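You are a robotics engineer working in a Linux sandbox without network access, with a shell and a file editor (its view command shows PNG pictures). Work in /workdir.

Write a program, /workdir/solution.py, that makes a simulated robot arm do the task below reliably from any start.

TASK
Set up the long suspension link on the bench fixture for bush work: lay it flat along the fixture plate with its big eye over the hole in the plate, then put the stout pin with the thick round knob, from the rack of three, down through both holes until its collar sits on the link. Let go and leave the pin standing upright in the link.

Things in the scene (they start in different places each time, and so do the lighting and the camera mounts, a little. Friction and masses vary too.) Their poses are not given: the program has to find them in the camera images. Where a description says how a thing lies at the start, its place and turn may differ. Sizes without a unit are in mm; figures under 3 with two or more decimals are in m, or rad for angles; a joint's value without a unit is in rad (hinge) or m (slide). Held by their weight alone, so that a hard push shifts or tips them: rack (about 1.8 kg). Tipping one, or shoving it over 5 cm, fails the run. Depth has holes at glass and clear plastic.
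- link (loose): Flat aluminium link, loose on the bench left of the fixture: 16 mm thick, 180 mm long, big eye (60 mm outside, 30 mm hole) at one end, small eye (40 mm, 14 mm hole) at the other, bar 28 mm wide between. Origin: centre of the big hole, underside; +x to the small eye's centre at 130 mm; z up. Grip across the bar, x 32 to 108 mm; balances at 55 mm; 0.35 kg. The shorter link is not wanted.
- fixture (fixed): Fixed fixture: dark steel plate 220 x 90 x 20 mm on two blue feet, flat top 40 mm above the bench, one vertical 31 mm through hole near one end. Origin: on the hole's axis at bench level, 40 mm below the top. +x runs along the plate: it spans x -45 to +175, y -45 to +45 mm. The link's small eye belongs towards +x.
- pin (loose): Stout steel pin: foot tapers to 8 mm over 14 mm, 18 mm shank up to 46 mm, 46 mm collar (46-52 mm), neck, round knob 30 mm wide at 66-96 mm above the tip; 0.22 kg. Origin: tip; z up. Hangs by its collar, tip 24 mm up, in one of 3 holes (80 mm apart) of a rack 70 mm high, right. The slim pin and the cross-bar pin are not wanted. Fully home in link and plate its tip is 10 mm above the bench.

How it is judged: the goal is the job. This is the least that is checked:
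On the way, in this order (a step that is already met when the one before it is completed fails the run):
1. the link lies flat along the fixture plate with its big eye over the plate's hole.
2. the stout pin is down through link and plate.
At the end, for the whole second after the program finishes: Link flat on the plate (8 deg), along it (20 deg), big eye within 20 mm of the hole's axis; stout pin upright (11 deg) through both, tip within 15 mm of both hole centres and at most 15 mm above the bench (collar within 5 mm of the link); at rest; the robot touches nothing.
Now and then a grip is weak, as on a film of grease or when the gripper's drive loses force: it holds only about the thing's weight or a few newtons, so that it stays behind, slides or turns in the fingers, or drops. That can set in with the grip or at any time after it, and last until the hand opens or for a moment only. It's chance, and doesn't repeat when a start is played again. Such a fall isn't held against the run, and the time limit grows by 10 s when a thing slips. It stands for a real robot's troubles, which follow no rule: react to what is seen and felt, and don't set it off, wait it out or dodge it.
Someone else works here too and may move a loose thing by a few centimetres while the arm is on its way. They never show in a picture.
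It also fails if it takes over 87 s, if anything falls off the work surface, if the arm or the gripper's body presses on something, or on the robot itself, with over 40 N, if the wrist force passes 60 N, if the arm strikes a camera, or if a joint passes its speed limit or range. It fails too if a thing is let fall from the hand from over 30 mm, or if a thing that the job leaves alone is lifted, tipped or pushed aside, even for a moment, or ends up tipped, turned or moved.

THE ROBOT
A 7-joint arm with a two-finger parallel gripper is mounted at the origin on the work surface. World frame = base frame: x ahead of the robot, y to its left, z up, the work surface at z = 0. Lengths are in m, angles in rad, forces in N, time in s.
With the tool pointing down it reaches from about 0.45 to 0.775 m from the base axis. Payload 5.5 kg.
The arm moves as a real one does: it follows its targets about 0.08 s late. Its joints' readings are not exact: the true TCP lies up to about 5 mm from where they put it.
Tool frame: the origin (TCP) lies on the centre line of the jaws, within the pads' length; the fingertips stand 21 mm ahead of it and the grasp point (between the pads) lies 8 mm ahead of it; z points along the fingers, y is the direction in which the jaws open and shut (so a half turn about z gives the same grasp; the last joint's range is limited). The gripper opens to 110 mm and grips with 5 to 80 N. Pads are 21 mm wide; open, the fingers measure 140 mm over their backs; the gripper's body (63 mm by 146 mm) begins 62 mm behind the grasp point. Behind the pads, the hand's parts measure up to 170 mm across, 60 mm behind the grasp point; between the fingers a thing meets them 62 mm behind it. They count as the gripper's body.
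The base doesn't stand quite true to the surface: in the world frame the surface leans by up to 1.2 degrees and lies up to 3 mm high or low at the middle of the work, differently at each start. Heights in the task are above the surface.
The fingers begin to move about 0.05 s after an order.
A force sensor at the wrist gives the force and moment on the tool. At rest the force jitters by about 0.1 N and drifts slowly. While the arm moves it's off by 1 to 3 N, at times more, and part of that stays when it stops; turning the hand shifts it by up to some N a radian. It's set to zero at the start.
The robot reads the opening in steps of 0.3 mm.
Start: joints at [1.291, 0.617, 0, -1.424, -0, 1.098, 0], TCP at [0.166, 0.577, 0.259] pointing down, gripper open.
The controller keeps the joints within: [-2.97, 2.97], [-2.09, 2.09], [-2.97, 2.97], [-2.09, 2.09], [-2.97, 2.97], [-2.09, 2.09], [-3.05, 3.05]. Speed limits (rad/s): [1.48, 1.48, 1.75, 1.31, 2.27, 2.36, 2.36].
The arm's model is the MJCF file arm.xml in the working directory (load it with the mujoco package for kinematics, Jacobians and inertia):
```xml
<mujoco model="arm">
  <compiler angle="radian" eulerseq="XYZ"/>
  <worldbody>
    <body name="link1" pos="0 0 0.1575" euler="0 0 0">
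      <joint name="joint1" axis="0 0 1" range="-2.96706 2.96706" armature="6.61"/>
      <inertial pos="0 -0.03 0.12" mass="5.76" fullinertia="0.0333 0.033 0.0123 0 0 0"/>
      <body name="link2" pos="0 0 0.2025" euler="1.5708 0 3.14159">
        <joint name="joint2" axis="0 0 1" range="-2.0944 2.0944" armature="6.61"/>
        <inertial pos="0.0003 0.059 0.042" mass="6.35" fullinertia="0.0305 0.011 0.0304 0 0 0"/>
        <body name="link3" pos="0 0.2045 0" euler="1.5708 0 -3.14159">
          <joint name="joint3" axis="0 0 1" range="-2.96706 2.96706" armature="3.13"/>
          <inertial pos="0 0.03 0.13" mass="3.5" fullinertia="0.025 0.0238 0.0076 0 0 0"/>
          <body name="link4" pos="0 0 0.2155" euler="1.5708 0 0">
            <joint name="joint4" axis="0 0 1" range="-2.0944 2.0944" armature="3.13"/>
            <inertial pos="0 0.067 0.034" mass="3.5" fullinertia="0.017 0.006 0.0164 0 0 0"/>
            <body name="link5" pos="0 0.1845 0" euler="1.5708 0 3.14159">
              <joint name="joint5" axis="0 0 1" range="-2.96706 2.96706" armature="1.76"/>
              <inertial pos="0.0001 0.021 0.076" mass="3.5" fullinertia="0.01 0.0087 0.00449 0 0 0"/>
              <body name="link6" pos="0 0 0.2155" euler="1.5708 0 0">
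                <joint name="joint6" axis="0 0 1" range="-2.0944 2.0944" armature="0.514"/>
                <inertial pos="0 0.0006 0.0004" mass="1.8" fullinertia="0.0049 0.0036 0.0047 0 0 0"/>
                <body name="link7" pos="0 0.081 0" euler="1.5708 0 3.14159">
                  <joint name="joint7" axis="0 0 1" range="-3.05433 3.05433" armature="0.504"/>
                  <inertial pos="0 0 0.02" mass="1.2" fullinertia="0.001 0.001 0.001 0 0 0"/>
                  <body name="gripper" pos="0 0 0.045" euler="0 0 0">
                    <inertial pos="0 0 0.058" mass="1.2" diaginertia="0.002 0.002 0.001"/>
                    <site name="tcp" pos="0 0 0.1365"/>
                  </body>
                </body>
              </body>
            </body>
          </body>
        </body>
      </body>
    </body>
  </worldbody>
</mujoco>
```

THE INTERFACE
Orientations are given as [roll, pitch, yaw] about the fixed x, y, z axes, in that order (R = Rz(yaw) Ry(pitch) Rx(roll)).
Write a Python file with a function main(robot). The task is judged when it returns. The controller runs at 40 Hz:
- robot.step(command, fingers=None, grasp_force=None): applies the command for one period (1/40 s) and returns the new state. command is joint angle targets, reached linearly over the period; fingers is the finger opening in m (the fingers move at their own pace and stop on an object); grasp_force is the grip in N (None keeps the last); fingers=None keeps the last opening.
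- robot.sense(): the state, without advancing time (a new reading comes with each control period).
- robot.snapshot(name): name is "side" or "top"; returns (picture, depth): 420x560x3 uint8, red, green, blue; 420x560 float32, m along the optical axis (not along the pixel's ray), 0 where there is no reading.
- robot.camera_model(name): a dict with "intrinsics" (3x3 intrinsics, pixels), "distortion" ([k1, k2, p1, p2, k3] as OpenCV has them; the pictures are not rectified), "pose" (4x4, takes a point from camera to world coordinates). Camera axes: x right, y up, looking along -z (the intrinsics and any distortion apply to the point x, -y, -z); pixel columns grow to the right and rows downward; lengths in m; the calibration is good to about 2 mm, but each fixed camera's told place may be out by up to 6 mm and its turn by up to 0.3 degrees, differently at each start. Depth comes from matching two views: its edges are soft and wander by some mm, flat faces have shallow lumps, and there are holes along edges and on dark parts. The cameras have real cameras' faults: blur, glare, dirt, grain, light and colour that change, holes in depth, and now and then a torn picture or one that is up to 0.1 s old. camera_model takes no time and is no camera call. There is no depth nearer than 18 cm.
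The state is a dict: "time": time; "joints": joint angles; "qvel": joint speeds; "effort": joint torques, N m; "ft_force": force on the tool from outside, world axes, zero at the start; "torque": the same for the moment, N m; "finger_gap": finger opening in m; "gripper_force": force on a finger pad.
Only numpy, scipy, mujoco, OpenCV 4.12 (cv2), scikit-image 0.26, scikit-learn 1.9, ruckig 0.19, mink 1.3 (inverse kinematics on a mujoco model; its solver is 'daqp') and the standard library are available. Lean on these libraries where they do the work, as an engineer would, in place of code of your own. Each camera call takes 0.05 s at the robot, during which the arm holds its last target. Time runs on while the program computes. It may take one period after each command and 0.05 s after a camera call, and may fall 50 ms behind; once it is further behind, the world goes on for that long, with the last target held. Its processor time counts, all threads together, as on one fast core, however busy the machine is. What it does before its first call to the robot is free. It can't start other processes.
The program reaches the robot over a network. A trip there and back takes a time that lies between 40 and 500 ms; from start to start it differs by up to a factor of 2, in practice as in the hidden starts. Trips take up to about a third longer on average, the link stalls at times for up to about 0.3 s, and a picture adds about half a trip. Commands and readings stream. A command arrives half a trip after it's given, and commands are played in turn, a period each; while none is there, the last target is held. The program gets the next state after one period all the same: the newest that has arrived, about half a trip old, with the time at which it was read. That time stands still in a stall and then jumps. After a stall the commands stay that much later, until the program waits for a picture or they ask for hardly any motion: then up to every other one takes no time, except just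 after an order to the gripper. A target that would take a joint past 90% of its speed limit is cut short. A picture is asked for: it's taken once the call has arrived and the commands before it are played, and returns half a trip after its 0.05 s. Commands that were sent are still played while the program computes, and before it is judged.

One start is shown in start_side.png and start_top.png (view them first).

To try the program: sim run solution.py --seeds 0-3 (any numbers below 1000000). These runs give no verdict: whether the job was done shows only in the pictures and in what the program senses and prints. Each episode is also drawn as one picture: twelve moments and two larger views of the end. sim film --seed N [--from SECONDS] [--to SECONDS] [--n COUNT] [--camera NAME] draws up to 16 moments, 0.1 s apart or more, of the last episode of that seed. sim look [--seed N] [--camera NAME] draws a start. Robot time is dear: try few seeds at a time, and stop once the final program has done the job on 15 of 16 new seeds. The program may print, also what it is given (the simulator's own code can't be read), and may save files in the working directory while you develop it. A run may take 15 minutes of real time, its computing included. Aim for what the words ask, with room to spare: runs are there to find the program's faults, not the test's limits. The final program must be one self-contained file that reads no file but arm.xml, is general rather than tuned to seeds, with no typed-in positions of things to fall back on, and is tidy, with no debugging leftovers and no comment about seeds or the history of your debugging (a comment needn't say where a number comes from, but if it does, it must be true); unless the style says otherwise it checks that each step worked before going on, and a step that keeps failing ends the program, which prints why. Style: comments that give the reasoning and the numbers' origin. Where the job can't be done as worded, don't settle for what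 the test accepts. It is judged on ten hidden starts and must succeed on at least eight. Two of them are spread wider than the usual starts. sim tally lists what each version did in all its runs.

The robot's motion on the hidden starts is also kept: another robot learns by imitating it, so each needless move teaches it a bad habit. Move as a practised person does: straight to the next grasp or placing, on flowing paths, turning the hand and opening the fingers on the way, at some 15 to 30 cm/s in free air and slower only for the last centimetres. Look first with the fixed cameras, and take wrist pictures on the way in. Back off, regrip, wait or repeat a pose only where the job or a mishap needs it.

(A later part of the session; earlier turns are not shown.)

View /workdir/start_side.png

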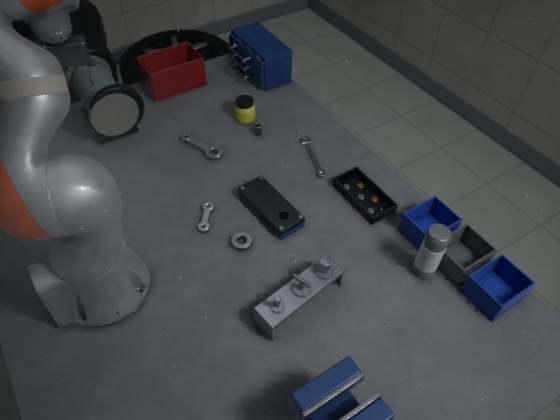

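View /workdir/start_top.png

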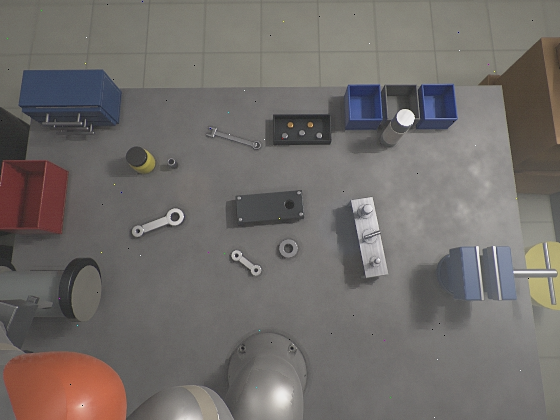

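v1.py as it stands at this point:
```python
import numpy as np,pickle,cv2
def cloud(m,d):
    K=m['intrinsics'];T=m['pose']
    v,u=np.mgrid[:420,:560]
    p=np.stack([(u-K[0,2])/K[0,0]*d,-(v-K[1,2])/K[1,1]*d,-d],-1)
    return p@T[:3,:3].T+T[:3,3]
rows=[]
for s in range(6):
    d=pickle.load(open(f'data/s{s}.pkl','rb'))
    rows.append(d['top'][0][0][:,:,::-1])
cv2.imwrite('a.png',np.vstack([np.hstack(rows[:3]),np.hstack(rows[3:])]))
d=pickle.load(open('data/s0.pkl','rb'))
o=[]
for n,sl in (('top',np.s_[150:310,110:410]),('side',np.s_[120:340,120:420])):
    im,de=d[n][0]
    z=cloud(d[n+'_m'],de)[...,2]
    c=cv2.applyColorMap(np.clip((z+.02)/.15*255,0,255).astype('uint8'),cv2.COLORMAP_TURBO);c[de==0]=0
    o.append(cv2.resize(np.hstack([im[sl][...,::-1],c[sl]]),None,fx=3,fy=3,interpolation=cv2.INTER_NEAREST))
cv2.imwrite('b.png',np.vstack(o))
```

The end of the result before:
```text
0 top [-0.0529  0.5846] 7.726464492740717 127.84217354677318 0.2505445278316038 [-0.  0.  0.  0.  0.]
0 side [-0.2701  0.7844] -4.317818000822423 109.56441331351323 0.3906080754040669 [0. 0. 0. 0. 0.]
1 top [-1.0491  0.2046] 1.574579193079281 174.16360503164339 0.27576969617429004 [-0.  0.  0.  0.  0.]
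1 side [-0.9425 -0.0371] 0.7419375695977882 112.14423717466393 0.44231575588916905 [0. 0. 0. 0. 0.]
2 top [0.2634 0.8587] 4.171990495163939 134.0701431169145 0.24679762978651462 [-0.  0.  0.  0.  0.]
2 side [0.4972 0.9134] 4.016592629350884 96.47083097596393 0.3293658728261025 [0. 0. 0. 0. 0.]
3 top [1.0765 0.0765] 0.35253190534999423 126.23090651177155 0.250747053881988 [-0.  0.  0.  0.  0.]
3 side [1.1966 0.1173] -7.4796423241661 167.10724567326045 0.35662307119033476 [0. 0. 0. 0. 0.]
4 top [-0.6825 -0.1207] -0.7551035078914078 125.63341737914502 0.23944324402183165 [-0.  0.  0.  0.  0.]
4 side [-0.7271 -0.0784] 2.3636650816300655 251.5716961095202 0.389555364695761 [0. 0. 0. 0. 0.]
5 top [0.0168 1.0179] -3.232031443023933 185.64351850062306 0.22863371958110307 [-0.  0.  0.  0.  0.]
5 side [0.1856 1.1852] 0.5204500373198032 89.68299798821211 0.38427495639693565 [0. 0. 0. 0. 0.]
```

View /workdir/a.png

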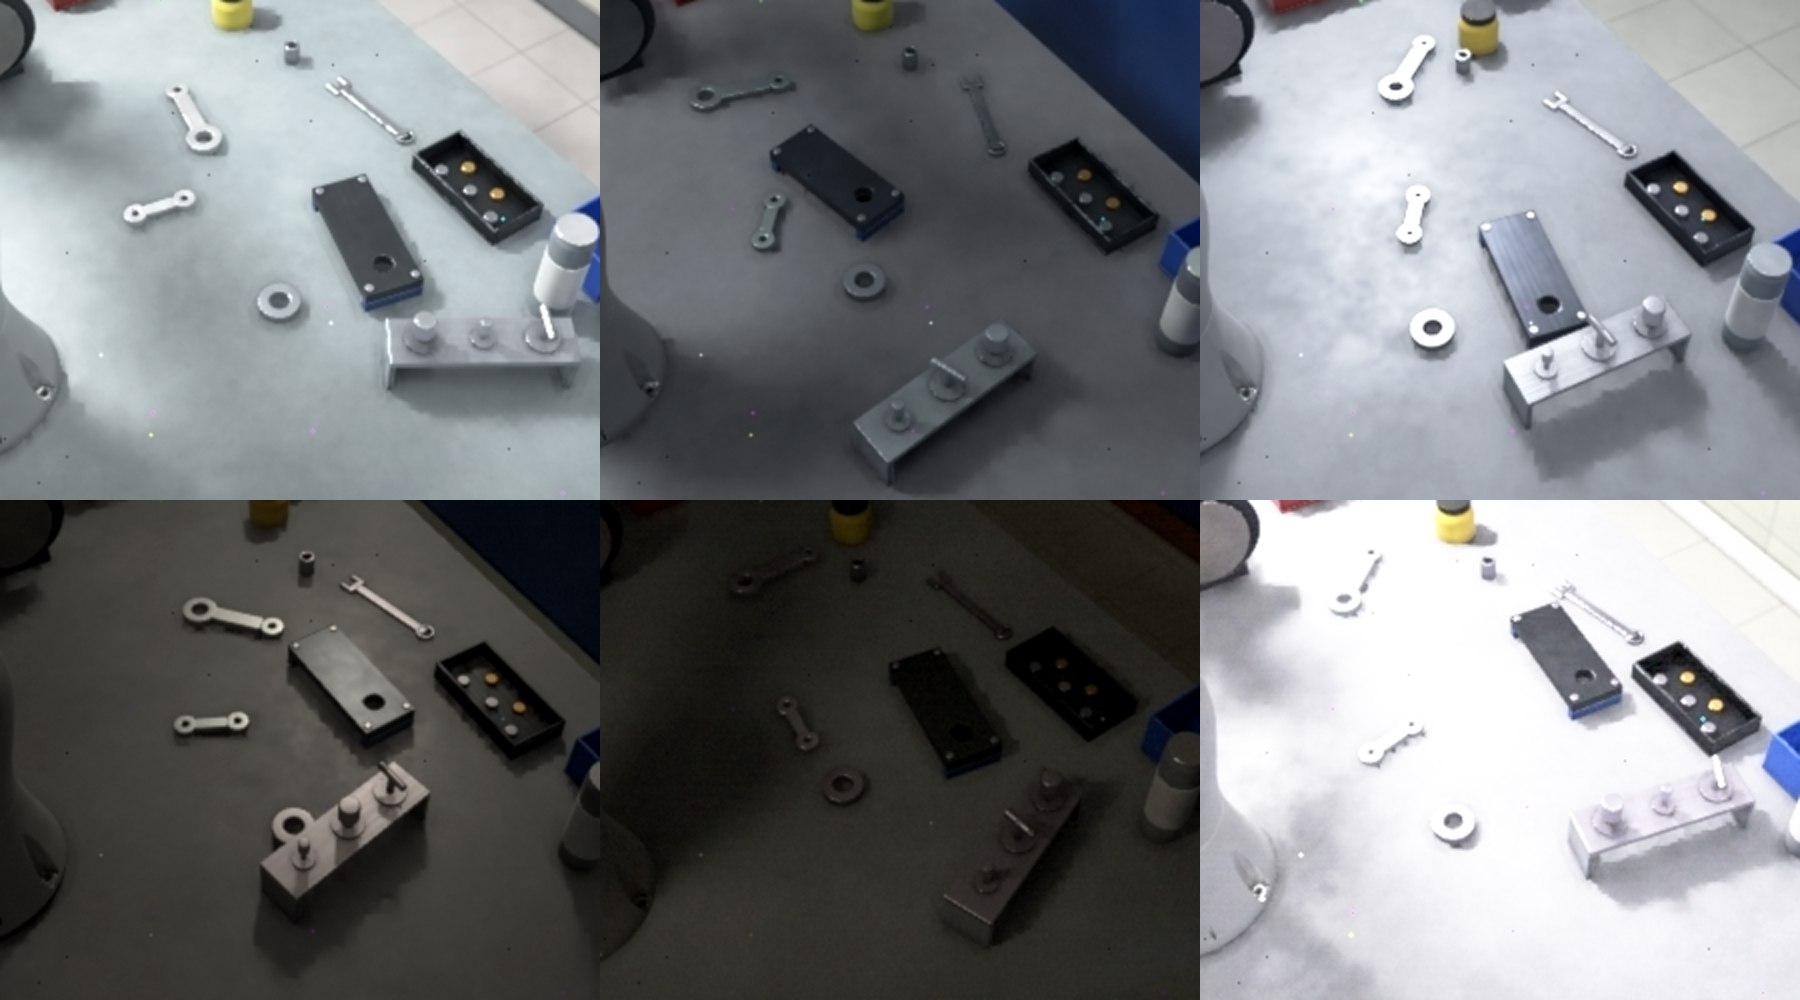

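```bash
cd /workdir; cat > v3.py <<'E'
import numpy as np,pickle,cv2
from v1 import cloud
np.set_printoptions(precision=4,suppress=True)
for n,sl in (('top',np.s_[120:300,120:420]),('side',np.s_[100:350,130:430])):
  rows=[]
  for s in range(6):
    d=pickle.load(open(f'data/s{s}.pkl','rb'))
    im,de=d[n][0]
    P=cloud(d[n+'_m'],de)
    k=(de>0)&(abs(P[...,2])<.03)&(P[...,0]>.25)&(P[...,0]<.8)&(abs(P[...,1])<.5)
    for it in range(4):
        A=np.c_[P[k][:,0]-.55,P[k][:,1],np.ones(k.sum())];c=np.linalg.lstsq(A,P[k][:,2],rcond=None)[0]
        r=P[...,2]-c[0]*(P[...,0]-.55)-c[1]*P[...,1]-c[2];k&=abs(r)<3*r[k].std()
    print(n,s,r[k].std())
    c=cv2.applyColorMap(np.clip((r+.01)/.14*255,0,255).astype('uint8'),cv2.COLORMAP_TURBO);c[de==0]=0
    rows.append(cv2.resize(c[sl],None,fx=2,fy=2,interpolation=cv2.INTER_NEAREST))
  cv2.imwrite(n+'.png',np.vstack([np.hstack(rows[:3]),np.hstack(rows[3:])]))
cv2.imwrite('a.png',np.vstack([cv2.imread('top.png'),cv2.imread('side.png')]))
o=[]
for s,c in ((1,(.55,-.3)),(2,(.6,-.24)),(0,(.65,-.09))):
  d=pickle.load(open(f'data/s{s}.pkl','rb'));r=[]
  for n in ('top','side'):
    m=d[n+'_m'];K=m['intrinsics'];T=m['pose']
    a,b=np.mgrid[:600,:600]
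    P=np.stack([c[0]+.15-a*.0005,c[1]+.15-b*.0005,a*0+(.07 if s else .045)],-1)
    p=(P-T[:3,3])@T[:3,:3]
    u=K[0,2]+K[0,0]*p[...,0]/-p[...,2];v=K[1,2]-K[1,1]*p[...,1]/-p[...,2]
    im=np.mean([x[0] for x in d[n]],0).astype('uint8')
    r.append(cv2.remap(im[...,::-1],u.astype('f'),v.astype('f'),cv2.INTER_CUBIC))
  o.append(np.vstack(r))
cv2.imwrite('b.png',np.hstack(o))
E
python v3.py
```

View /workdir/a.png

View /workdir/b.png

```text
top 0 0.003755306712024696
top 1 0.0037969492392455487
top 2 0.0037478708818103456
top 3 0.00395381570337538
top 4 0.003940272461791158
top 5 0.0038083838797272848
side 0 0.003947273454967594
side 1 0.004188007693144581
side 2 0.0037209784931206
side 3 0.0038906658429518617
side 4 0.004034964733456245
side 5 0.003941524750848004
```

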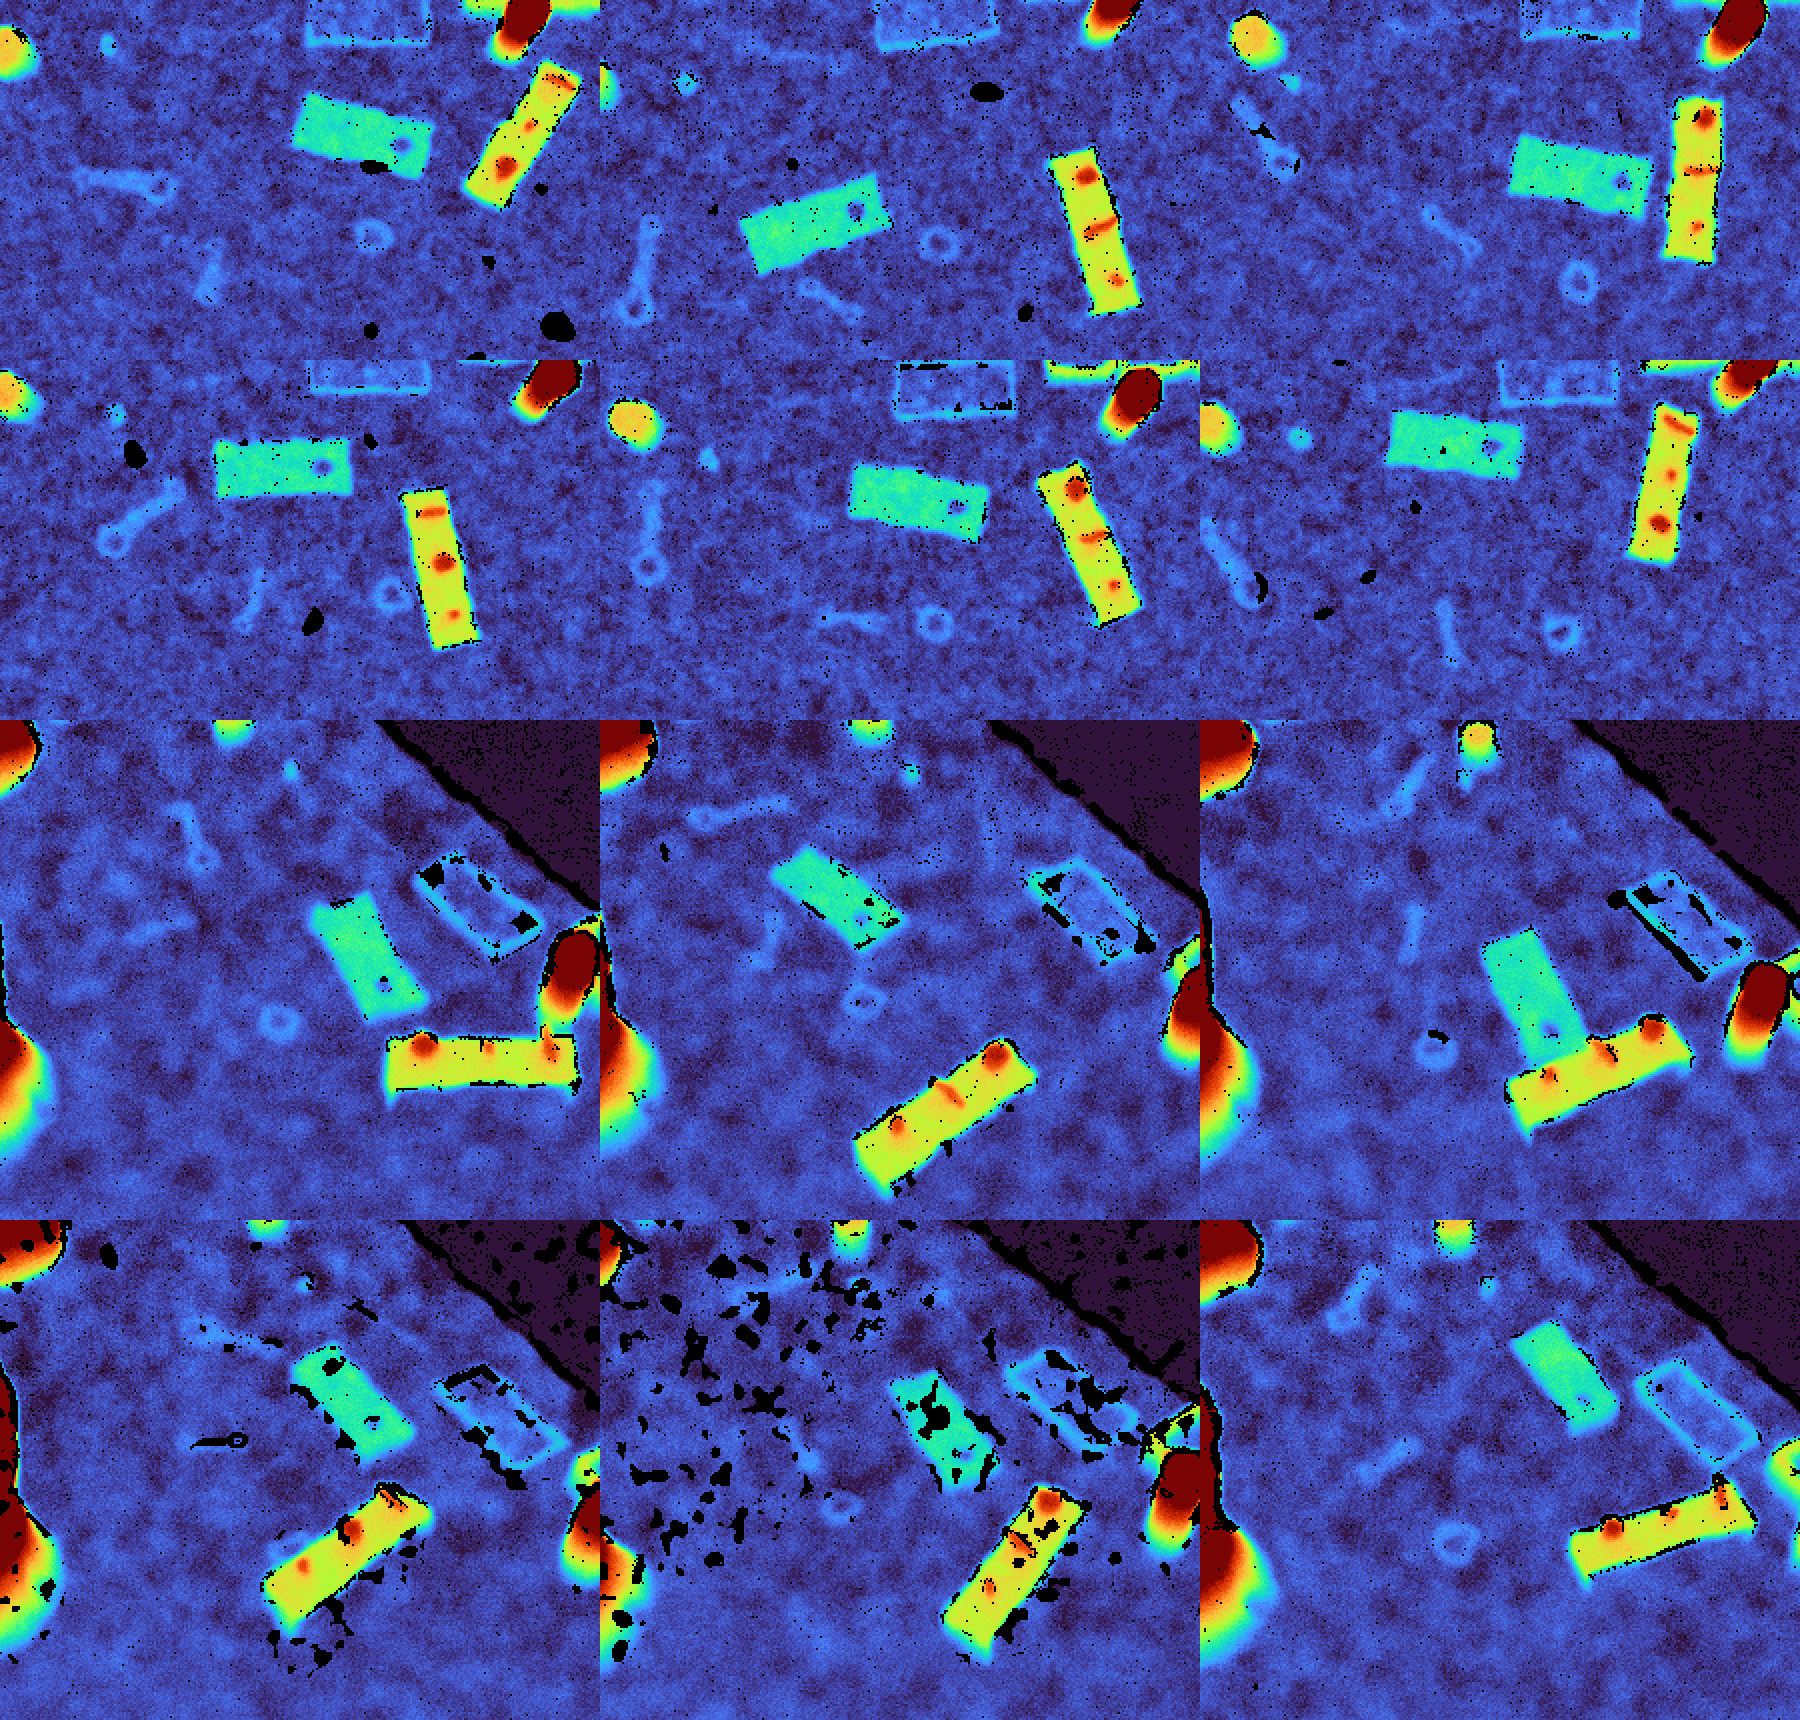

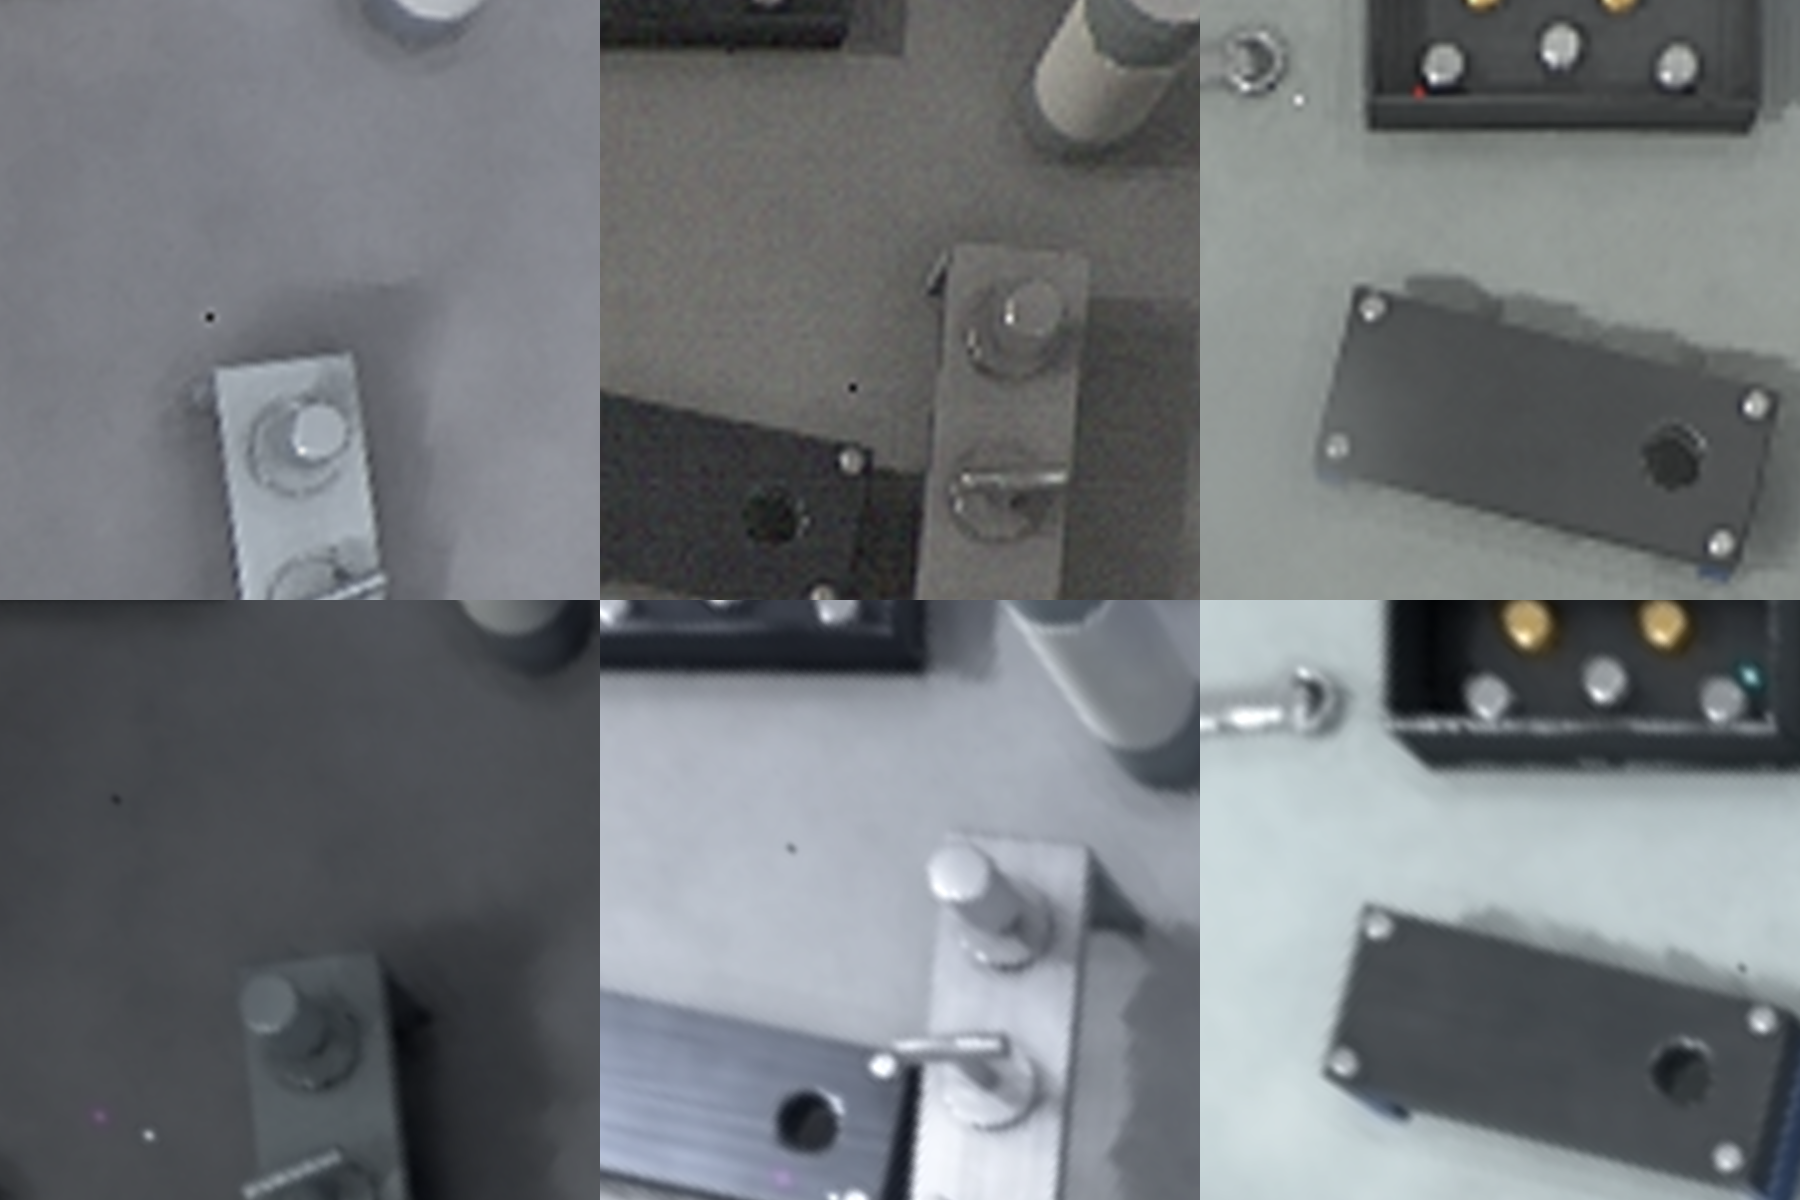

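```bash
cd /workdir; cat > p1.py <<'E'
"""Lay the long link on the fixture and pin it there with the stout pin.

Things are found by matching their known shapes against the depth and the picture
edges of the two fixed cameras. All planning is done in the bench frame: the world
frame, leaned and raised so that the measured bench top is z = 0.
Lengths are in m unless they are multiplied by MM.
"""
from collections import namedtuple

import cv2
import mujoco
import numpy as np
from scipy.ndimage import gaussian_filter1d
from scipy.spatial.transform import Rotation

cv2.setNumThreads(1)  # processor time is charged for all threads together

MM = 1e-3
DEG = np.pi / 180
UP = np.array([0.0, 0.0, 1.0])

# Sizes from the task's description.
PLATE_TOP = 40 * MM
LINK_THICK = 16 * MM
LINK_BAR = 28 * MM
LINK_BALANCE = 55 * MM
KNOB_WIDE = 30 * MM
PIN_LONG = 96 * MM
RACK_TOP = 70 * MM
RACK_PITCH = 80 * MM
TIP_IN_RACK = 24 * MM
TIP_HOME = 10 * MM

# A thing's rotation and origin and, if it was seen, how well its shape matched there.
Pose = namedtuple("Pose", "R p score", defaults=[0.0])


class Failure(Exception):
    """The job cannot go on; the message says why."""


def turn(axis, angle):
    return Rotation.from_euler(axis, angle).as_matrix()


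def heading(v):
    return np.arctan2(v[1], v[0])


def wrap(angle):
    return (angle + np.pi) % (2 * np.pi) - np.pi


def flat_distance(a, b):
    return np.linalg.norm((a - b)[..., :2], axis=-1)


def at_height(p, z):
    return np.array([p[0], p[1], z])


def grid(step, n, n_up=0):
    """Offsets on a lattice: n steps each way in x and y, n_up in z."""
    return step * np.mgrid[-n:n + 1, -n:n + 1, -n_up:n_up + 1].reshape(3, -1).T


# ------------------------------------------------------------------------- shapes

class Disc:
    """Upright cylinder centred on the x axis (arguments in mm)."""

    def __init__(self, x, diameter, z0, z1):
        self.x, self.r, self.z0, self.z1 = x * MM, diameter / 2 * MM, z0 * MM, z1 * MM

    def covers(self, p):
        return (p[..., 0] - self.x) ** 2 + p[..., 1] ** 2 < self.r ** 2

    def outline(self, step):
        """Points round the rim (at z = 0) and their outward normals."""
        a = np.linspace(0, 2 * np.pi, 2 * int(np.pi * self.r / step + 1), endpoint=False)
        normals = np.c_[np.cos(a), np.sin(a), 0 * a]
        return [self.x, 0, 0] + self.r * normals, normals


class Slab:
    """Box centred on the x axis (arguments in mm)."""

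    def __init__(self, x0, x1, width, z0, z1):
        self.x0, self.x1, self.y = x0 * MM, x1 * MM, width / 2 * MM
        self.z0, self.z1 = z0 * MM, z1 * MM

    def covers(self, p):
        return (p[..., 0] > self.x0) & (p[..., 0] < self.x1) & (abs(p[..., 1]) < self.y)

    def outline(self, step):
        corners = np.array([[self.x0, -self.y, 0], [self.x1, -self.y, 0],
                            [self.x1, self.y, 0], [self.x0, self.y, 0]])
        points, normals = [], []
        for a, b in zip(corners, np.roll(corners, -1, 0)):
            length = np.linalg.norm(b - a)
            n = int(length / step)
            points += [a + (b - a) * (i + 0.5) / n for i in range(n)]
            normals += [np.cross(b - a, UP) / length] * n
        return np.array(points), np.array(normals)


class Shape:
    """Discs and slabs less holes, sampled into what a camera can check: edges,
    points on the surface, and points in the free air just beside the top faces."""

    def __init__(self, parts, holes=(), spacing=8 * MM):
        self.parts, self.holes = list(parts), list(holes)
        edges, along, surface, air = [], [], [], []
        for part in self.parts + self.holes:
            sign = -1 if part in self.holes else 1
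            p, n = part.outline(4 * MM)  # about one point a pixel
            for z, inward in ((part.z1, -MM), (part.z0, MM)):
                bare = ~self.contains(p + sign * MM * n + (z + inward) * UP)
                edges.append(p[bare] + sign * 0.1 * MM * n[bare] + z * UP)
                along.append(np.cross(n[bare], UP))
            # Depth edges are soft, so free air is sampled three pixels from the wall.
            p, n = part.outline(1.5 * spacing if sign > 0 else 10 * MM)
            if sign > 0 or part.r > 12 * MM:
                air.append(p + sign * 11 * MM * n + part.z1 * UP)
            if sign > 0:
                p = grid(spacing, 25) + part.z1 * UP
                p = p[part.covers(p)]
                inner = self.contains(p[:, None] + grid(2 * MM, 1) - MM * UP).all(1)
                surface.append(p[inner])
        self.edges, self.along, self.surface, self.air = map(np.vstack, (edges, along, surface, air))

    def contains(self, p):
        solid = np.zeros(p.shape[:-1], bool)
        for part in self.parts:
            solid |= part.covers(p) & (p[..., 2] > part.z0) & (p[..., 2] < part.z1)
        for hole in self.holes:
            solid &= ~hole.covers(p)
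        return solid

    def seen_from(self, eye):
        """The samples that the shape does not itself hide from the direction `eye`."""
        edges, along, surface, air = [self.edges], [self.along], [self.surface], [self.air]
        front = at_height(eye, 0) / (np.hypot(eye[0], eye[1]) + 1e-9)
        side = np.array([-front[1], front[0], 0])
        for part in self.parts:
            if isinstance(part, Disc) and part.z1 - part.z0 > 1.5 * part.r:
                # A tall cylinder also shows its flank and two silhouette lines.
                axis = np.arange(part.z0 + 3 * MM, part.z1, 4 * MM)[:, None] * UP + [part.x, 0, 0]
                surface.append(axis + (part.r + 0.1 * MM) * front)
                for s in (side, -side):
                    edges.append(axis + (part.r + 0.1 * MM) * s)
                    along.append(0 * axis + UP)
                    air.append(axis[::2] + (part.r + 11 * MM) * s)
        edges, along, surface, air = map(np.vstack, (edges, along, surface, air))

        def clear(p, start):
            return ~self.contains(p[:, None] + np.arange(start, 50, 4)[:, None] * MM * eye).any(1)

        shown = clear(edges, 2)
        return edges[shown], along[shown], surface[clear(surface, 2)], air[clear(air, -14)]


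LINK = Shape([Disc(0, 60, 0, 16), Disc(130, 40, 0, 16), Slab(20, 120, 28, 0, 16)],
             holes=[Disc(0, 30, 0, 16), Disc(130, 14, 0, 16)])
# The plate's four screw heads and the rack's outline were measured in the pictures.
PLATE = Shape([Slab(-45, 175, 90, 20, 40)], holes=[Disc(0, 31, 20, 40)], spacing=18 * MM)
RACK = Shape([Slab(-120, 120, 70, 64, 70)], spacing=26 * MM)
COLLAR, NECK, KNOB = Disc(0, 46, 46, 52), Disc(0, 14, 52, 66), Disc(0, 30, 66, 96)
FOOT, SHANK = Disc(0, 13, 0, 14), Disc(0, 18, 14, 46)  # the taper, at its mean width
PIN = Shape([FOOT, SHANK, COLLAR, NECK, KNOB], spacing=5 * MM)
PIN_HEAD = Shape([COLLAR, KNOB], spacing=5 * MM)  # what shows of a pin in a hole
PIN_SHANK = Shape([FOOT, SHANK, COLLAR], spacing=5 * MM)  # what shows of a pin in the hand


# ------------------------------------------------------------------------- vision

class Camera:
    """A fixed camera; R and p take OpenCV camera axes to the frame in use."""

    def __init__(self, model):
        self.K = np.array(model["intrinsics"], float)
        self.distortion = np.array(model["distortion"], float)
        pose = np.array(model["pose"], float)
        self.R, self.p = pose[:3, :3] * [1, -1, -1], pose[:3, 3]

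    def project(self, origins, offsets):
        """Column, row and depth of every origin + offset, as (origins, offsets) arrays."""
        M = self.K @ self.R.T
        a = ((origins - self.p) @ M.T).astype(np.float32)
        b = (offsets @ M.T).astype(np.float32)
        u, v, depth = (a[:, i, None] + b[:, i] for i in range(3))
        return u / depth, v / depth, depth


class View:
    """One picture, prepared for matching."""

    def __init__(self, camera, picture, depth):
        self.camera = camera
        grey = picture.astype(np.float32).mean(2)
        if camera.distortion.any():
            maps = cv2.initUndistortRectifyMap(camera.K, camera.distortion, None, camera.K,
                                               grey.shape[::-1], cv2.CV_32FC1)
            grey = cv2.remap(grey, *maps, cv2.INTER_LINEAR)
            depth = cv2.remap(depth, *maps, cv2.INTER_NEAREST)
        self.depth = cv2.medianBlur(depth, 3)
        # Gradients are scaled by the local contrast plus the picture's grain, so that an
        # edge counts about the same in a dark picture as in a glaring one.
        grey = cv2.GaussianBlur(grey, (0, 0), 0.5)
        gx, gy = cv2.Scharr(grey, -1, 1, 0), cv2.Scharr(grey, -1, 0, 1)
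        power = gx * gx + gy * gy
        grain = max(np.median(power[::4, ::4]), 100.0)
        scale = np.sqrt(cv2.GaussianBlur(power, (0, 0), 2.5) + 6 * grain)
        self.gx, self.gy = gx / scale, gy / scale

    def cloud(self, stride=1):
        v, u = np.nonzero(self.depth[::stride, ::stride])
        v, u = v * stride, u * stride
        rays = np.c_[u, v, np.ones(len(u))] @ (self.camera.R @ np.linalg.inv(self.camera.K)).T
        return self.camera.p + rays * self.depth[v, u, None]

    def behind(self, u, v, depth):
        """How far behind the given points the seen surface lies, and where it has a reading."""
        seen = cv2.remap(self.depth, u, v, cv2.INTER_NEAREST)
        return seen - depth, seen > 0

    def samples(self, shape, R, p):
        eye = (self.camera.p - p) @ R
        return shape.seen_from(eye / np.linalg.norm(eye))

    def depth_score(self, samples, R, origins):
        """1 if surface and free air are both where the shape says; 0 on a plain face.
        Points without a reading, or hidden by something well in front, do not vote."""
        surface, air = samples[2:]
        gap, read = self.behind(*self.camera.project(origins, np.vstack([surface, air]) @ R.T))
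        votes = read & (gap > -HIDDEN)
        n = len(surface)
        gap /= np.float32(LINK_THICK)  # the smallest step that has to be told apart
        on = (1 - 2 * np.minimum(abs(gap[:, :n]), 1)) * votes[:, :n]
        off = (2 * np.clip(gap[:, n:], 0, 1) - 1) * votes[:, n:]
        return (on.mean(1) + off.mean(1)) / 2

    def edge_score(self, samples, R, origins):
        """Mean gradient across the shape's edges, of either sign: metal may look
        lighter or darker than what is behind it."""
        edges, along = samples[0] @ R.T, samples[1] @ R.T
        u, v, depth = self.camera.project(origins, edges)
        u1, v1, _ = self.camera.project(origins[:1], edges + 2 * MM * along)
        du, dv = u1[0] - u[0], v1[0] - v[0]
        length = np.hypot(du, dv) + 1e-6
        across = (cv2.remap(self.gx, u, v, cv2.INTER_LINEAR) * (dv / length)
                  - cv2.remap(self.gy, u, v, cv2.INTER_LINEAR) * (du / length))
        gap, read = self.behind(u, v, depth)
        # 0.25 is about what a bare bench gives, so hidden edges neither gain nor lose.
        return ((abs(across) - 0.25) * ~(read & (gap < -HIDDEN))).mean(1)

    def share_in_sight(self, shape, pose):
        edges = self.samples(shape, pose.R, pose.p)[0]
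        gap, read = self.behind(*self.camera.project(pose.p[None], edges @ pose.R.T))
        return 1 - (read & (gap < -HIDDEN)).mean()


HIDDEN = 30 * MM  # a reading this far in front of a point is another thing (depth noise: 4 mm)


def best_of(views, samples, rotations, origins_for):
    best = Pose(None, None, -np.inf)
    for R in rotations:
        origins = origins_for(R)
        score = sum(v.edge_score(s, R, origins) + v.depth_score(s, R, origins)
                    for v, s in zip(views, samples))
        if score.max() > best.score:
            best = Pose(R, origins[score.argmax()], float(score.max()))
    return best


def refine(shape, views, pose, axes="z", free_height=False, steps=(3, 1.5, 0.7, 0.3)):
    """Climb to the best match near `pose` on ever finer lattices (steps in mm). It may turn
    about the vertical ("z" in axes) and about its own x and y. The score is per full view."""
    centre = shape.edges.mean(0)
    radius = np.linalg.norm(shape.edges - centre, axis=1).max()
    samples = [v.samples(shape, pose.R, pose.p) for v in views]
    for step in np.array(steps) * MM:
        for axis in axes or [None]:
            middles = pose.p + pose.R @ centre + grid(step, 2, 2 * free_height)
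            turns = turn(axis, np.arange(-2, 3)[:, None] * step / radius) if axis else [np.eye(3)]
            rotations = [T @ pose.R if axis == "z" else pose.R @ T for T in turns]
            pose = best_of(views, samples, rotations, lambda R: middles - R @ centre)
    in_sight = sum(v.share_in_sight(shape, pose) for v in views)
    return pose._replace(score=pose.score / max(in_sight, 0.6))


def search(shape, views, rotations, anchor, places, keep=4, **freedom):
    """Try the shape's point `anchor` at every place in every rotation, by depth alone,
    then refine the best few and return the winner."""
    if len(places) == 0:
        return Pose(np.eye(3), np.zeros(3), -1.0)
    trials = []
    for R in rotations:
        origins = places - R @ anchor
        score = sum(v.depth_score(v.samples(shape, R, places.mean(0)), R, origins) for v in views)
        trials.append(Pose(R, origins[score.argmax()], score.max()))
    trials.sort(key=lambda t: -t.score)
    rough = [refine(shape, views, t, steps=(4, 2), **freedom) for t in trials[:keep]]
    return refine(shape, views, max(rough, key=lambda t: t.score), **freedom)


def within_reach(points):
    """The stated reach, 0.45 to 0.775 m, with a margin, in front of the robot."""
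    r = np.hypot(points[:, 0], points[:, 1])
    return points[(r > 0.33) & (r < 0.87) & (points[:, 0] > 0.2)]


def places_at(cloud, height, tolerance, cell):
    """Lattice cells in which the cloud shows a surface at about this height."""
    xy = cloud[abs(cloud[:, 2] - height) < tolerance, :2]
    cells = np.unique(np.round(xy / cell) @ [1, 1j])
    return np.c_[cells.real * cell, cells.imag * cell, np.full(len(cells), height)]


def headings(step, span=360):
    return turn("z", np.arange(0, span, step)[:, None] * DEG)


def lean(normal):
    """The smallest rotation that takes the vertical to `normal`."""
    return Rotation.align_vectors([normal], [UP])[0].as_matrix()


class Eyes:
    """The two fixed cameras."""

    def __init__(self, robot):
        self.robot = robot
        self.cameras = {name: Camera(robot.camera_model(name)) for name in ("top", "side")}

    def look(self, *names):
        return [View(self.cameras[n], *self.robot.snapshot(n)) for n in names or self.cameras]

    def level(self, views):
        """Move the cameras into the bench frame; returns that frame's pose in the world."""
        middle = np.array([0.6, 0.0, 0.0])  # of the arm's reach
        normals, spots = [], []
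        for view in views:
            p = within_reach(view.cloud(3)) - middle
            A = np.c_[p[:, :2], np.ones(len(p))]
            plane = np.zeros(3)
            for band in (30 * MM, 12 * MM, 8 * MM, 8 * MM):
                near = abs(p[:, 2] - A @ plane) < band
                plane = np.linalg.lstsq(A[near], p[near, 2], rcond=None)[0]
            normals.append(np.array([-plane[0], -plane[1], 1]))
            spots.append(middle + plane[2] * UP)
        for view, normal, spot in zip(views, normals, spots):
            camera, L = view.camera, lean(normal)
            camera.R, camera.p = L.T @ camera.R, L.T @ (camera.p - spot) + middle
        # The bench is within 3 mm of z = 0, which is better known than a camera's
        # height (6 mm and more), so the measured height gets only a third of the weight.
        L = lean(np.mean(normals, 0))
        return Pose(L, middle + np.mean(spots, 0)[2] / 3 * UP - L @ middle)


def find_plate(views, cloud):
    plate = search(PLATE, views, headings(10), np.array([65 * MM, 0, PLATE_TOP]),
                   places_at(cloud, PLATE_TOP, 6 * MM, 10 * MM), keep=2)
    # Only the hole tells the ends apart, so the other way round gets a full try too.
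    other = Pose(plate.R @ turn("z", np.pi), plate.p + plate.R[:, 0] * 130 * MM)
    return max(plate, refine(PLATE, views, other), key=lambda t: t.score)


def find_rack(views, cloud):
    return search(RACK, views, headings(10, 180), RACK_TOP * UP,
                  places_at(cloud, RACK_TOP + 15 * MM, 25 * MM, 10 * MM) - 15 * MM * UP, keep=2)


def rack_seats(rack):
    return [rack.p + rack.R @ [i * RACK_PITCH, 0, TIP_IN_RACK] for i in (-1, 0, 1)]


def find_flat_link(views, cloud, floor):
    return search(LINK, views, headings(10), np.array([65 * MM, 0, LINK_THICK]),
                  places_at(cloud, floor + LINK_THICK, 6 * MM, 6 * MM), keep=6)
E
cat > t1.py <<'E'
import os;os.environ['OPENBLAS_NUM_THREADS']='1'
from p1 import *
import pickle,time,sys
np.set_printoptions(precision=1,suppress=True)
class Fake:
    def __init__(s,d,i):s.d=d;s.i=i
    def camera_model(s,n):return s.d[n+'_m']
    def snapshot(s,n):return s.d[n][s.i]
f=lambda p:f'{p.p*1e3} {heading(p.R[:,0])/DEG:.1f} s={p.score:.2f}'
for s in range(6):
  d=pickle.load(open(f'data/s{s}.pkl','rb'))
  for i in range(2):
    t=time.process_time()
    e=Eyes(Fake(d,i));V=e.look();e.level(V);c=within_reach(V[0].cloud());t1=time.process_time()
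    pl=find_plate(V[:1],c);ps=refine(PLATE,V[1:],pl,steps=(6,3,1.5,.7,.3));t2=time.process_time()
    V[1].camera.p+=pl.p-ps.p
    rk=find_rack(V[:1],c);t3=time.process_time();lk=find_flat_link(V[:1],c,0);t4=time.process_time()
    print(s,i,'T',np.diff([t,t1,t2,t3,t4])*1e3)
    print('  plate',f(pl),'| side',f(ps._replace(p=ps.p-pl.p)))
    for n,sh,p in(('rack',RACK,rk),('link',LINK,lk)):
        q=refine(sh,V[1:],p);print('  ',n,f(p),'| side',f(q._replace(p=q.p-p.p)))
    for v in V:
      print('     ',[f(q._replace(p=q.p-x)) for x in rack_seats(rk) for q in [refine(PIN_HEAD,[v],Pose(np.eye(3),x),axes='')]])
E
python t1.py
```

```text
0 0 T [54.2 36.7 14.6 52.6]
  plate [ 568.7 -175.4    0. ] 75.7 s=1.72 | side [-1.   3.8  0. ] 75.9 s=1.61
   rack [ 571.7 -358.4    0. ] 146.1 s=1.96 | side [10.1 -7.5  0. ] 146.9 s=1.57
   link [499.4 219.2   0. ] 80.8 s=1.70 | side [-5.  -2.9  0. ] 80.2 s=1.34
      ['[10.1 -3.   0. ] 0.0 s=0.53', '[ 0.8 -5.3  0. ] 0.0 s=0.34', '[ 10.1 -10.    0. ] 0.0 s=0.90']
      ['[ 8.7 -9.4  0. ] 0.0 s=0.47', '[ 5.6 -8.1  0. ] 0.0 s=0.44', '[ 10.4 -11.    0. ] 0.0 s=0.94']
0 1 T [36.2 34.  14.6 55.8]
  plate [ 569.6 -175.1    0. ] 75.8 s=1.71 | side [-1.3  3.2  0. ] 76.2 s=1.59
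   rack [ 584.1 -366.4    0. ] 146.5 s=2.03 | side [ 2.6 -3.3 -0. ] 146.6 s=1.65
   link [499.8 220.2   0. ] 80.8 s=1.70 | side [-4.5 -1.8  0. ] 80.4 s=1.27
      ['[4.6 1.2 0. ] 0.0 s=0.55', '[ 3.  -5.6  0. ] 0.0 s=0.59', '[5.2 1.1 0. ] 0.0 s=0.90']
      ['[ 6.8 -8.2  0. ] 0.0 s=0.69', '[ 4.8 -0.4  0. ] 0.0 s=0.48', '[ 0.  -2.6  0. ] 0.0 s=1.00']
1 0 T [38.6 34.6 14.6 56.9]
  plate [480.2  55.3   0. ] 102.7 s=1.64 | side [  1.5 -10.5   0. ] 102.7 s=1.53
   rack [ 393.9 -306.3    0. ] 6.7 s=2.13 | side [-4.5 -2.2  0. ] 6.5 s=1.96
   link [373.3 417.1   0. ] -14.3 s=1.63 | side [-0.5 -2.9  0. ] -14.3 s=1.14
      ['[ 3.3 -4.5  0. ] 0.0 s=0.69', '[4.  4.6 0. ] 0.0 s=0.50', '[3.  4.2 0. ] 0.0 s=0.80']
      ['[4.4 2.3 0. ] 0.0 s=0.76', '[-4.6 -0.7  0. ] 0.0 s=0.56', '[-3.7 -2.6  0. ] 0.0 s=1.14']
1 1 T [28.6 34.7 14.2 56.7]
  plate [480.8  55.    0. ] 103.0 s=1.62 | side [  1.8 -11.3   0. ] 103.0 s=1.47
   rack [ 393.1 -306.4    0. ] 6.7 s=2.15 | side [-2.9 -0.8 -0. ] 6.9 s=1.81
   link [373.8 417.    0. ] -14.4 s=1.66 | side [-1.2 -2.1  0. ] -14.6 s=0.99
      ['[ 4.1 -3.8  0. ] 0.0 s=0.68', '[-2.4  5.7  0. ] 0.0 s=0.51', '[0.7 4.5 0. ] 0.0 s=0.89']
      ['[4.2 2.3 0. ] 0.0 s=0.73', '[ 2.  -1.2  0. ] 0.0 s=0.56', '[-3.7 -1.   0. ] 0.0 s=1.17']
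2 0 T [26.9 33.8 14.3 56.7]
  plate [ 496.7 -177.     0. ] 78.3 s=1.65 | side [6.3 2.5 0. ] 78.6 s=1.64
   rack [ 498.4 -287.3    0. ] -6.0 s=1.74 | side [1.5 1.5 0. ] -6.0 s=1.71
   link [539.  372.8  -0. ] 38.6 s=1.78 | side [-1.3 -4.4  0. ] 39.5 s=1.39
      ['[-1.5 -6.8  0. ] 0.0 s=0.42', '[ 1.8 -6.   0. ] 0.0 s=0.29', '[1.5 2.2 0. ] 0.0 s=0.80']
      ['[ 7.8 -4.4  0. ] 0.0 s=0.50', '[ 5.4 -7.2  0. ] 0.0 s=0.66', '[ 1.8 -1.9  0. ] 0.0 s=1.20']
2 1 T [27.3 34.3 14.4 55. ]
  plate [ 496.1 -176.8    0. ] 78.0 s=1.65 | side [6.5 2.2 0. ] 78.5 s=1.64
   rack [ 498.5 -287.6    0. ] 173.7 s=1.70 | side [1.  2.2 0. ] 173.9 s=1.75
   link [538.6 372.4  -0. ] 38.6 s=1.62 | side [-0.7 -2.5  0. ] 38.9 s=1.32
      ['[1.5 3.  0. ] 0.0 s=0.76', '[ 0.  -0.5  0. ] 0.0 s=0.36', '[ 6.7 -5.2  0. ] 0.0 s=0.44']
      ['[ 0.8 -1.8  0. ] 0.0 s=1.17', '[ 2.6 -6.7  0. ] 0.0 s=0.56', '[-7.5 -6.3  0. ] 0.0 s=0.46']
3 0 T [32.4 36.1 14.7 58.4]
  plate [614.8 -49.5   0. ] 92.0 s=1.53 | side [4.6 3.7 0. ] 92.1 s=1.54
   rack [ 442.  -239.6    0. ] 11.5 s=1.77 | side [ 1.6  3.9 -0. ] 11.7 s=1.80
   link [488.2 293.3  -0. ] -48.3 s=1.71 | side [0.3 1.5 0. ] -48.8 s=1.41
      ['[ 6.  -1.9  0. ] 0.0 s=0.53', '[2.3 4.9 0. ] 0.0 s=0.89', '[-2.5  0.3  0. ] 0.0 s=0.50']
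      ['[0.7 8.2 0. ] 0.0 s=0.42', '[3.  1.5 0. ] 0.0 s=1.13', '[7.5 3.7 0. ] 0.0 s=0.74']
3 1 T [26.  35.8 15.  59.6]
  plate [614.8 -50.1   0. ] 92.1 s=1.56 | side [4.7 3.8 0. ] 92.2 s=1.59
   rack [ 442.1 -239.3   -0. ] 11.6 s=1.75 | side [0.4 3.8 0. ] 11.4 s=1.84
   link [488.3 294.2  -0. ] -48.5 s=1.59 | side [-0.1 -0.3  0. ] -49.0 s=1.45
      ['[ 7.  -2.6  0. ] 0.0 s=0.48', '[3.7 3.3 0. ] 0.0 s=0.97', '[-2.6 -0.1  0. ] 0.0 s=0.49']
      ['[-1.5  5.6  0. ] 0.0 s=0.41', '[3.3 1.1 0. ] 0.0 s=1.12', '[8.7 1.8 0. ] 0.0 s=0.69']
4 0 T [28.  35.5 15.  57.1]
  plate [ 581.  -114.1    0. ] 78.2 s=1.72 | side [ 1.8 -3.1  0. ] 78.9 s=1.16
   rack [ 510.7 -322.9    0. ] 19.1 s=1.93 | side [ 2.7  1.9 -0. ] 19.5 s=1.47
   link [501.  397.8   0. ] -1.1 s=1.57 | side [-7.5 -4.9  0. ] -0.7 s=0.81
      ['[ 3.3 -3.3  0. ] 0.0 s=0.66', '[1.5 5.3 0. ] 0.0 s=0.42', '[ 0.1 -2.2  0. ] 0.0 s=0.94']
      ['[3.6 2.4 0. ] 0.0 s=0.57', '[ 0.1 -3.8  0. ] 0.0 s=0.62', '[-3.6  2.6  0. ] 0.0 s=0.74']
4 1 T [32.5 34.  14.5 55.7]
  plate [ 580.6 -113.8    0. ] 77.5 s=1.66 | side [-3.7 -3.2  0. ] 76.7 s=1.11
   rack [ 511.1 -322.5    0. ] 19.4 s=1.88 | side [ 1.6 -0.4 -0. ] 19.7 s=1.57
   link [501.  397.9   0. ] -0.8 s=1.66 | side [ 0.3 -8.8  0. ] 1.8 s=0.85
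      ['[ 3.8 -3.   0. ] 0.0 s=0.66', '[5.3 3.3 0. ] 0.0 s=0.42', '[ 0.8 -2.7  0. ] 0.0 s=0.93']
      ['[8.2 3.8 0. ] 0.0 s=0.53', '[ 5.7 -3.1  0. ] 0.0 s=0.66', '[1.8 2.4 0. ] 0.0 s=0.81']
5 0 T [27.8 34.3 14.8 56.2]
  plate [663.3  -7.9   0. ] 84.0 s=1.66 | side [2.  6.6 0. ] 84.6 s=1.53
   rack [ 606.6 -291.1    0. ] 167.7 s=1.53 | side [-10.4   3.7  -0. ] 167.3 s=1.19
   link [431.4 389.2  -0. ] 41.4 s=1.74 | side [-3.9 -2.8  0. ] 41.7 s=1.19
      ['[5.7 4.5 0. ] 0.0 s=0.40', '[-7.5  3.3  0. ] 0.0 s=0.58', '[-9.4  3.4  0. ] 0.0 s=0.73']
      ['[-6. -3.  0.] 0.0 s=0.73', '[-9.3  3.3  0. ] 0.0 s=0.69', '[-10.4   0.    0. ] 0.0 s=0.93']
5 1 T [28.4 34.7 14.4 56.5]
  plate [662.4  -8.1   0. ] 83.6 s=1.68 | side [2.4 6.6 0. ] 84.2 s=1.56
   rack [ 575.2 -283.4   -0. ] 167.1 s=1.56 | side [-1.5  0.7  0. ] 167.8 s=1.23
   link [431.3 389.7   0. ] 41.2 s=1.61 | side [-3.6 -4.   0. ] 42.7 s=1.16
      ['[ 3.9 -3.1  0. ] 0.0 s=0.37', '[6.  3.1 0. ] 0.0 s=0.26', '[0.4 5.3 0. ] 0.0 s=0.43']
      ['[10.7 -7.6  0. ] 0.0 s=0.44', '[10.7 -9.   0. ] 0.0 s=0.44', '[ -7.1 -11.    0. ] 0.0 s=0.52']
```

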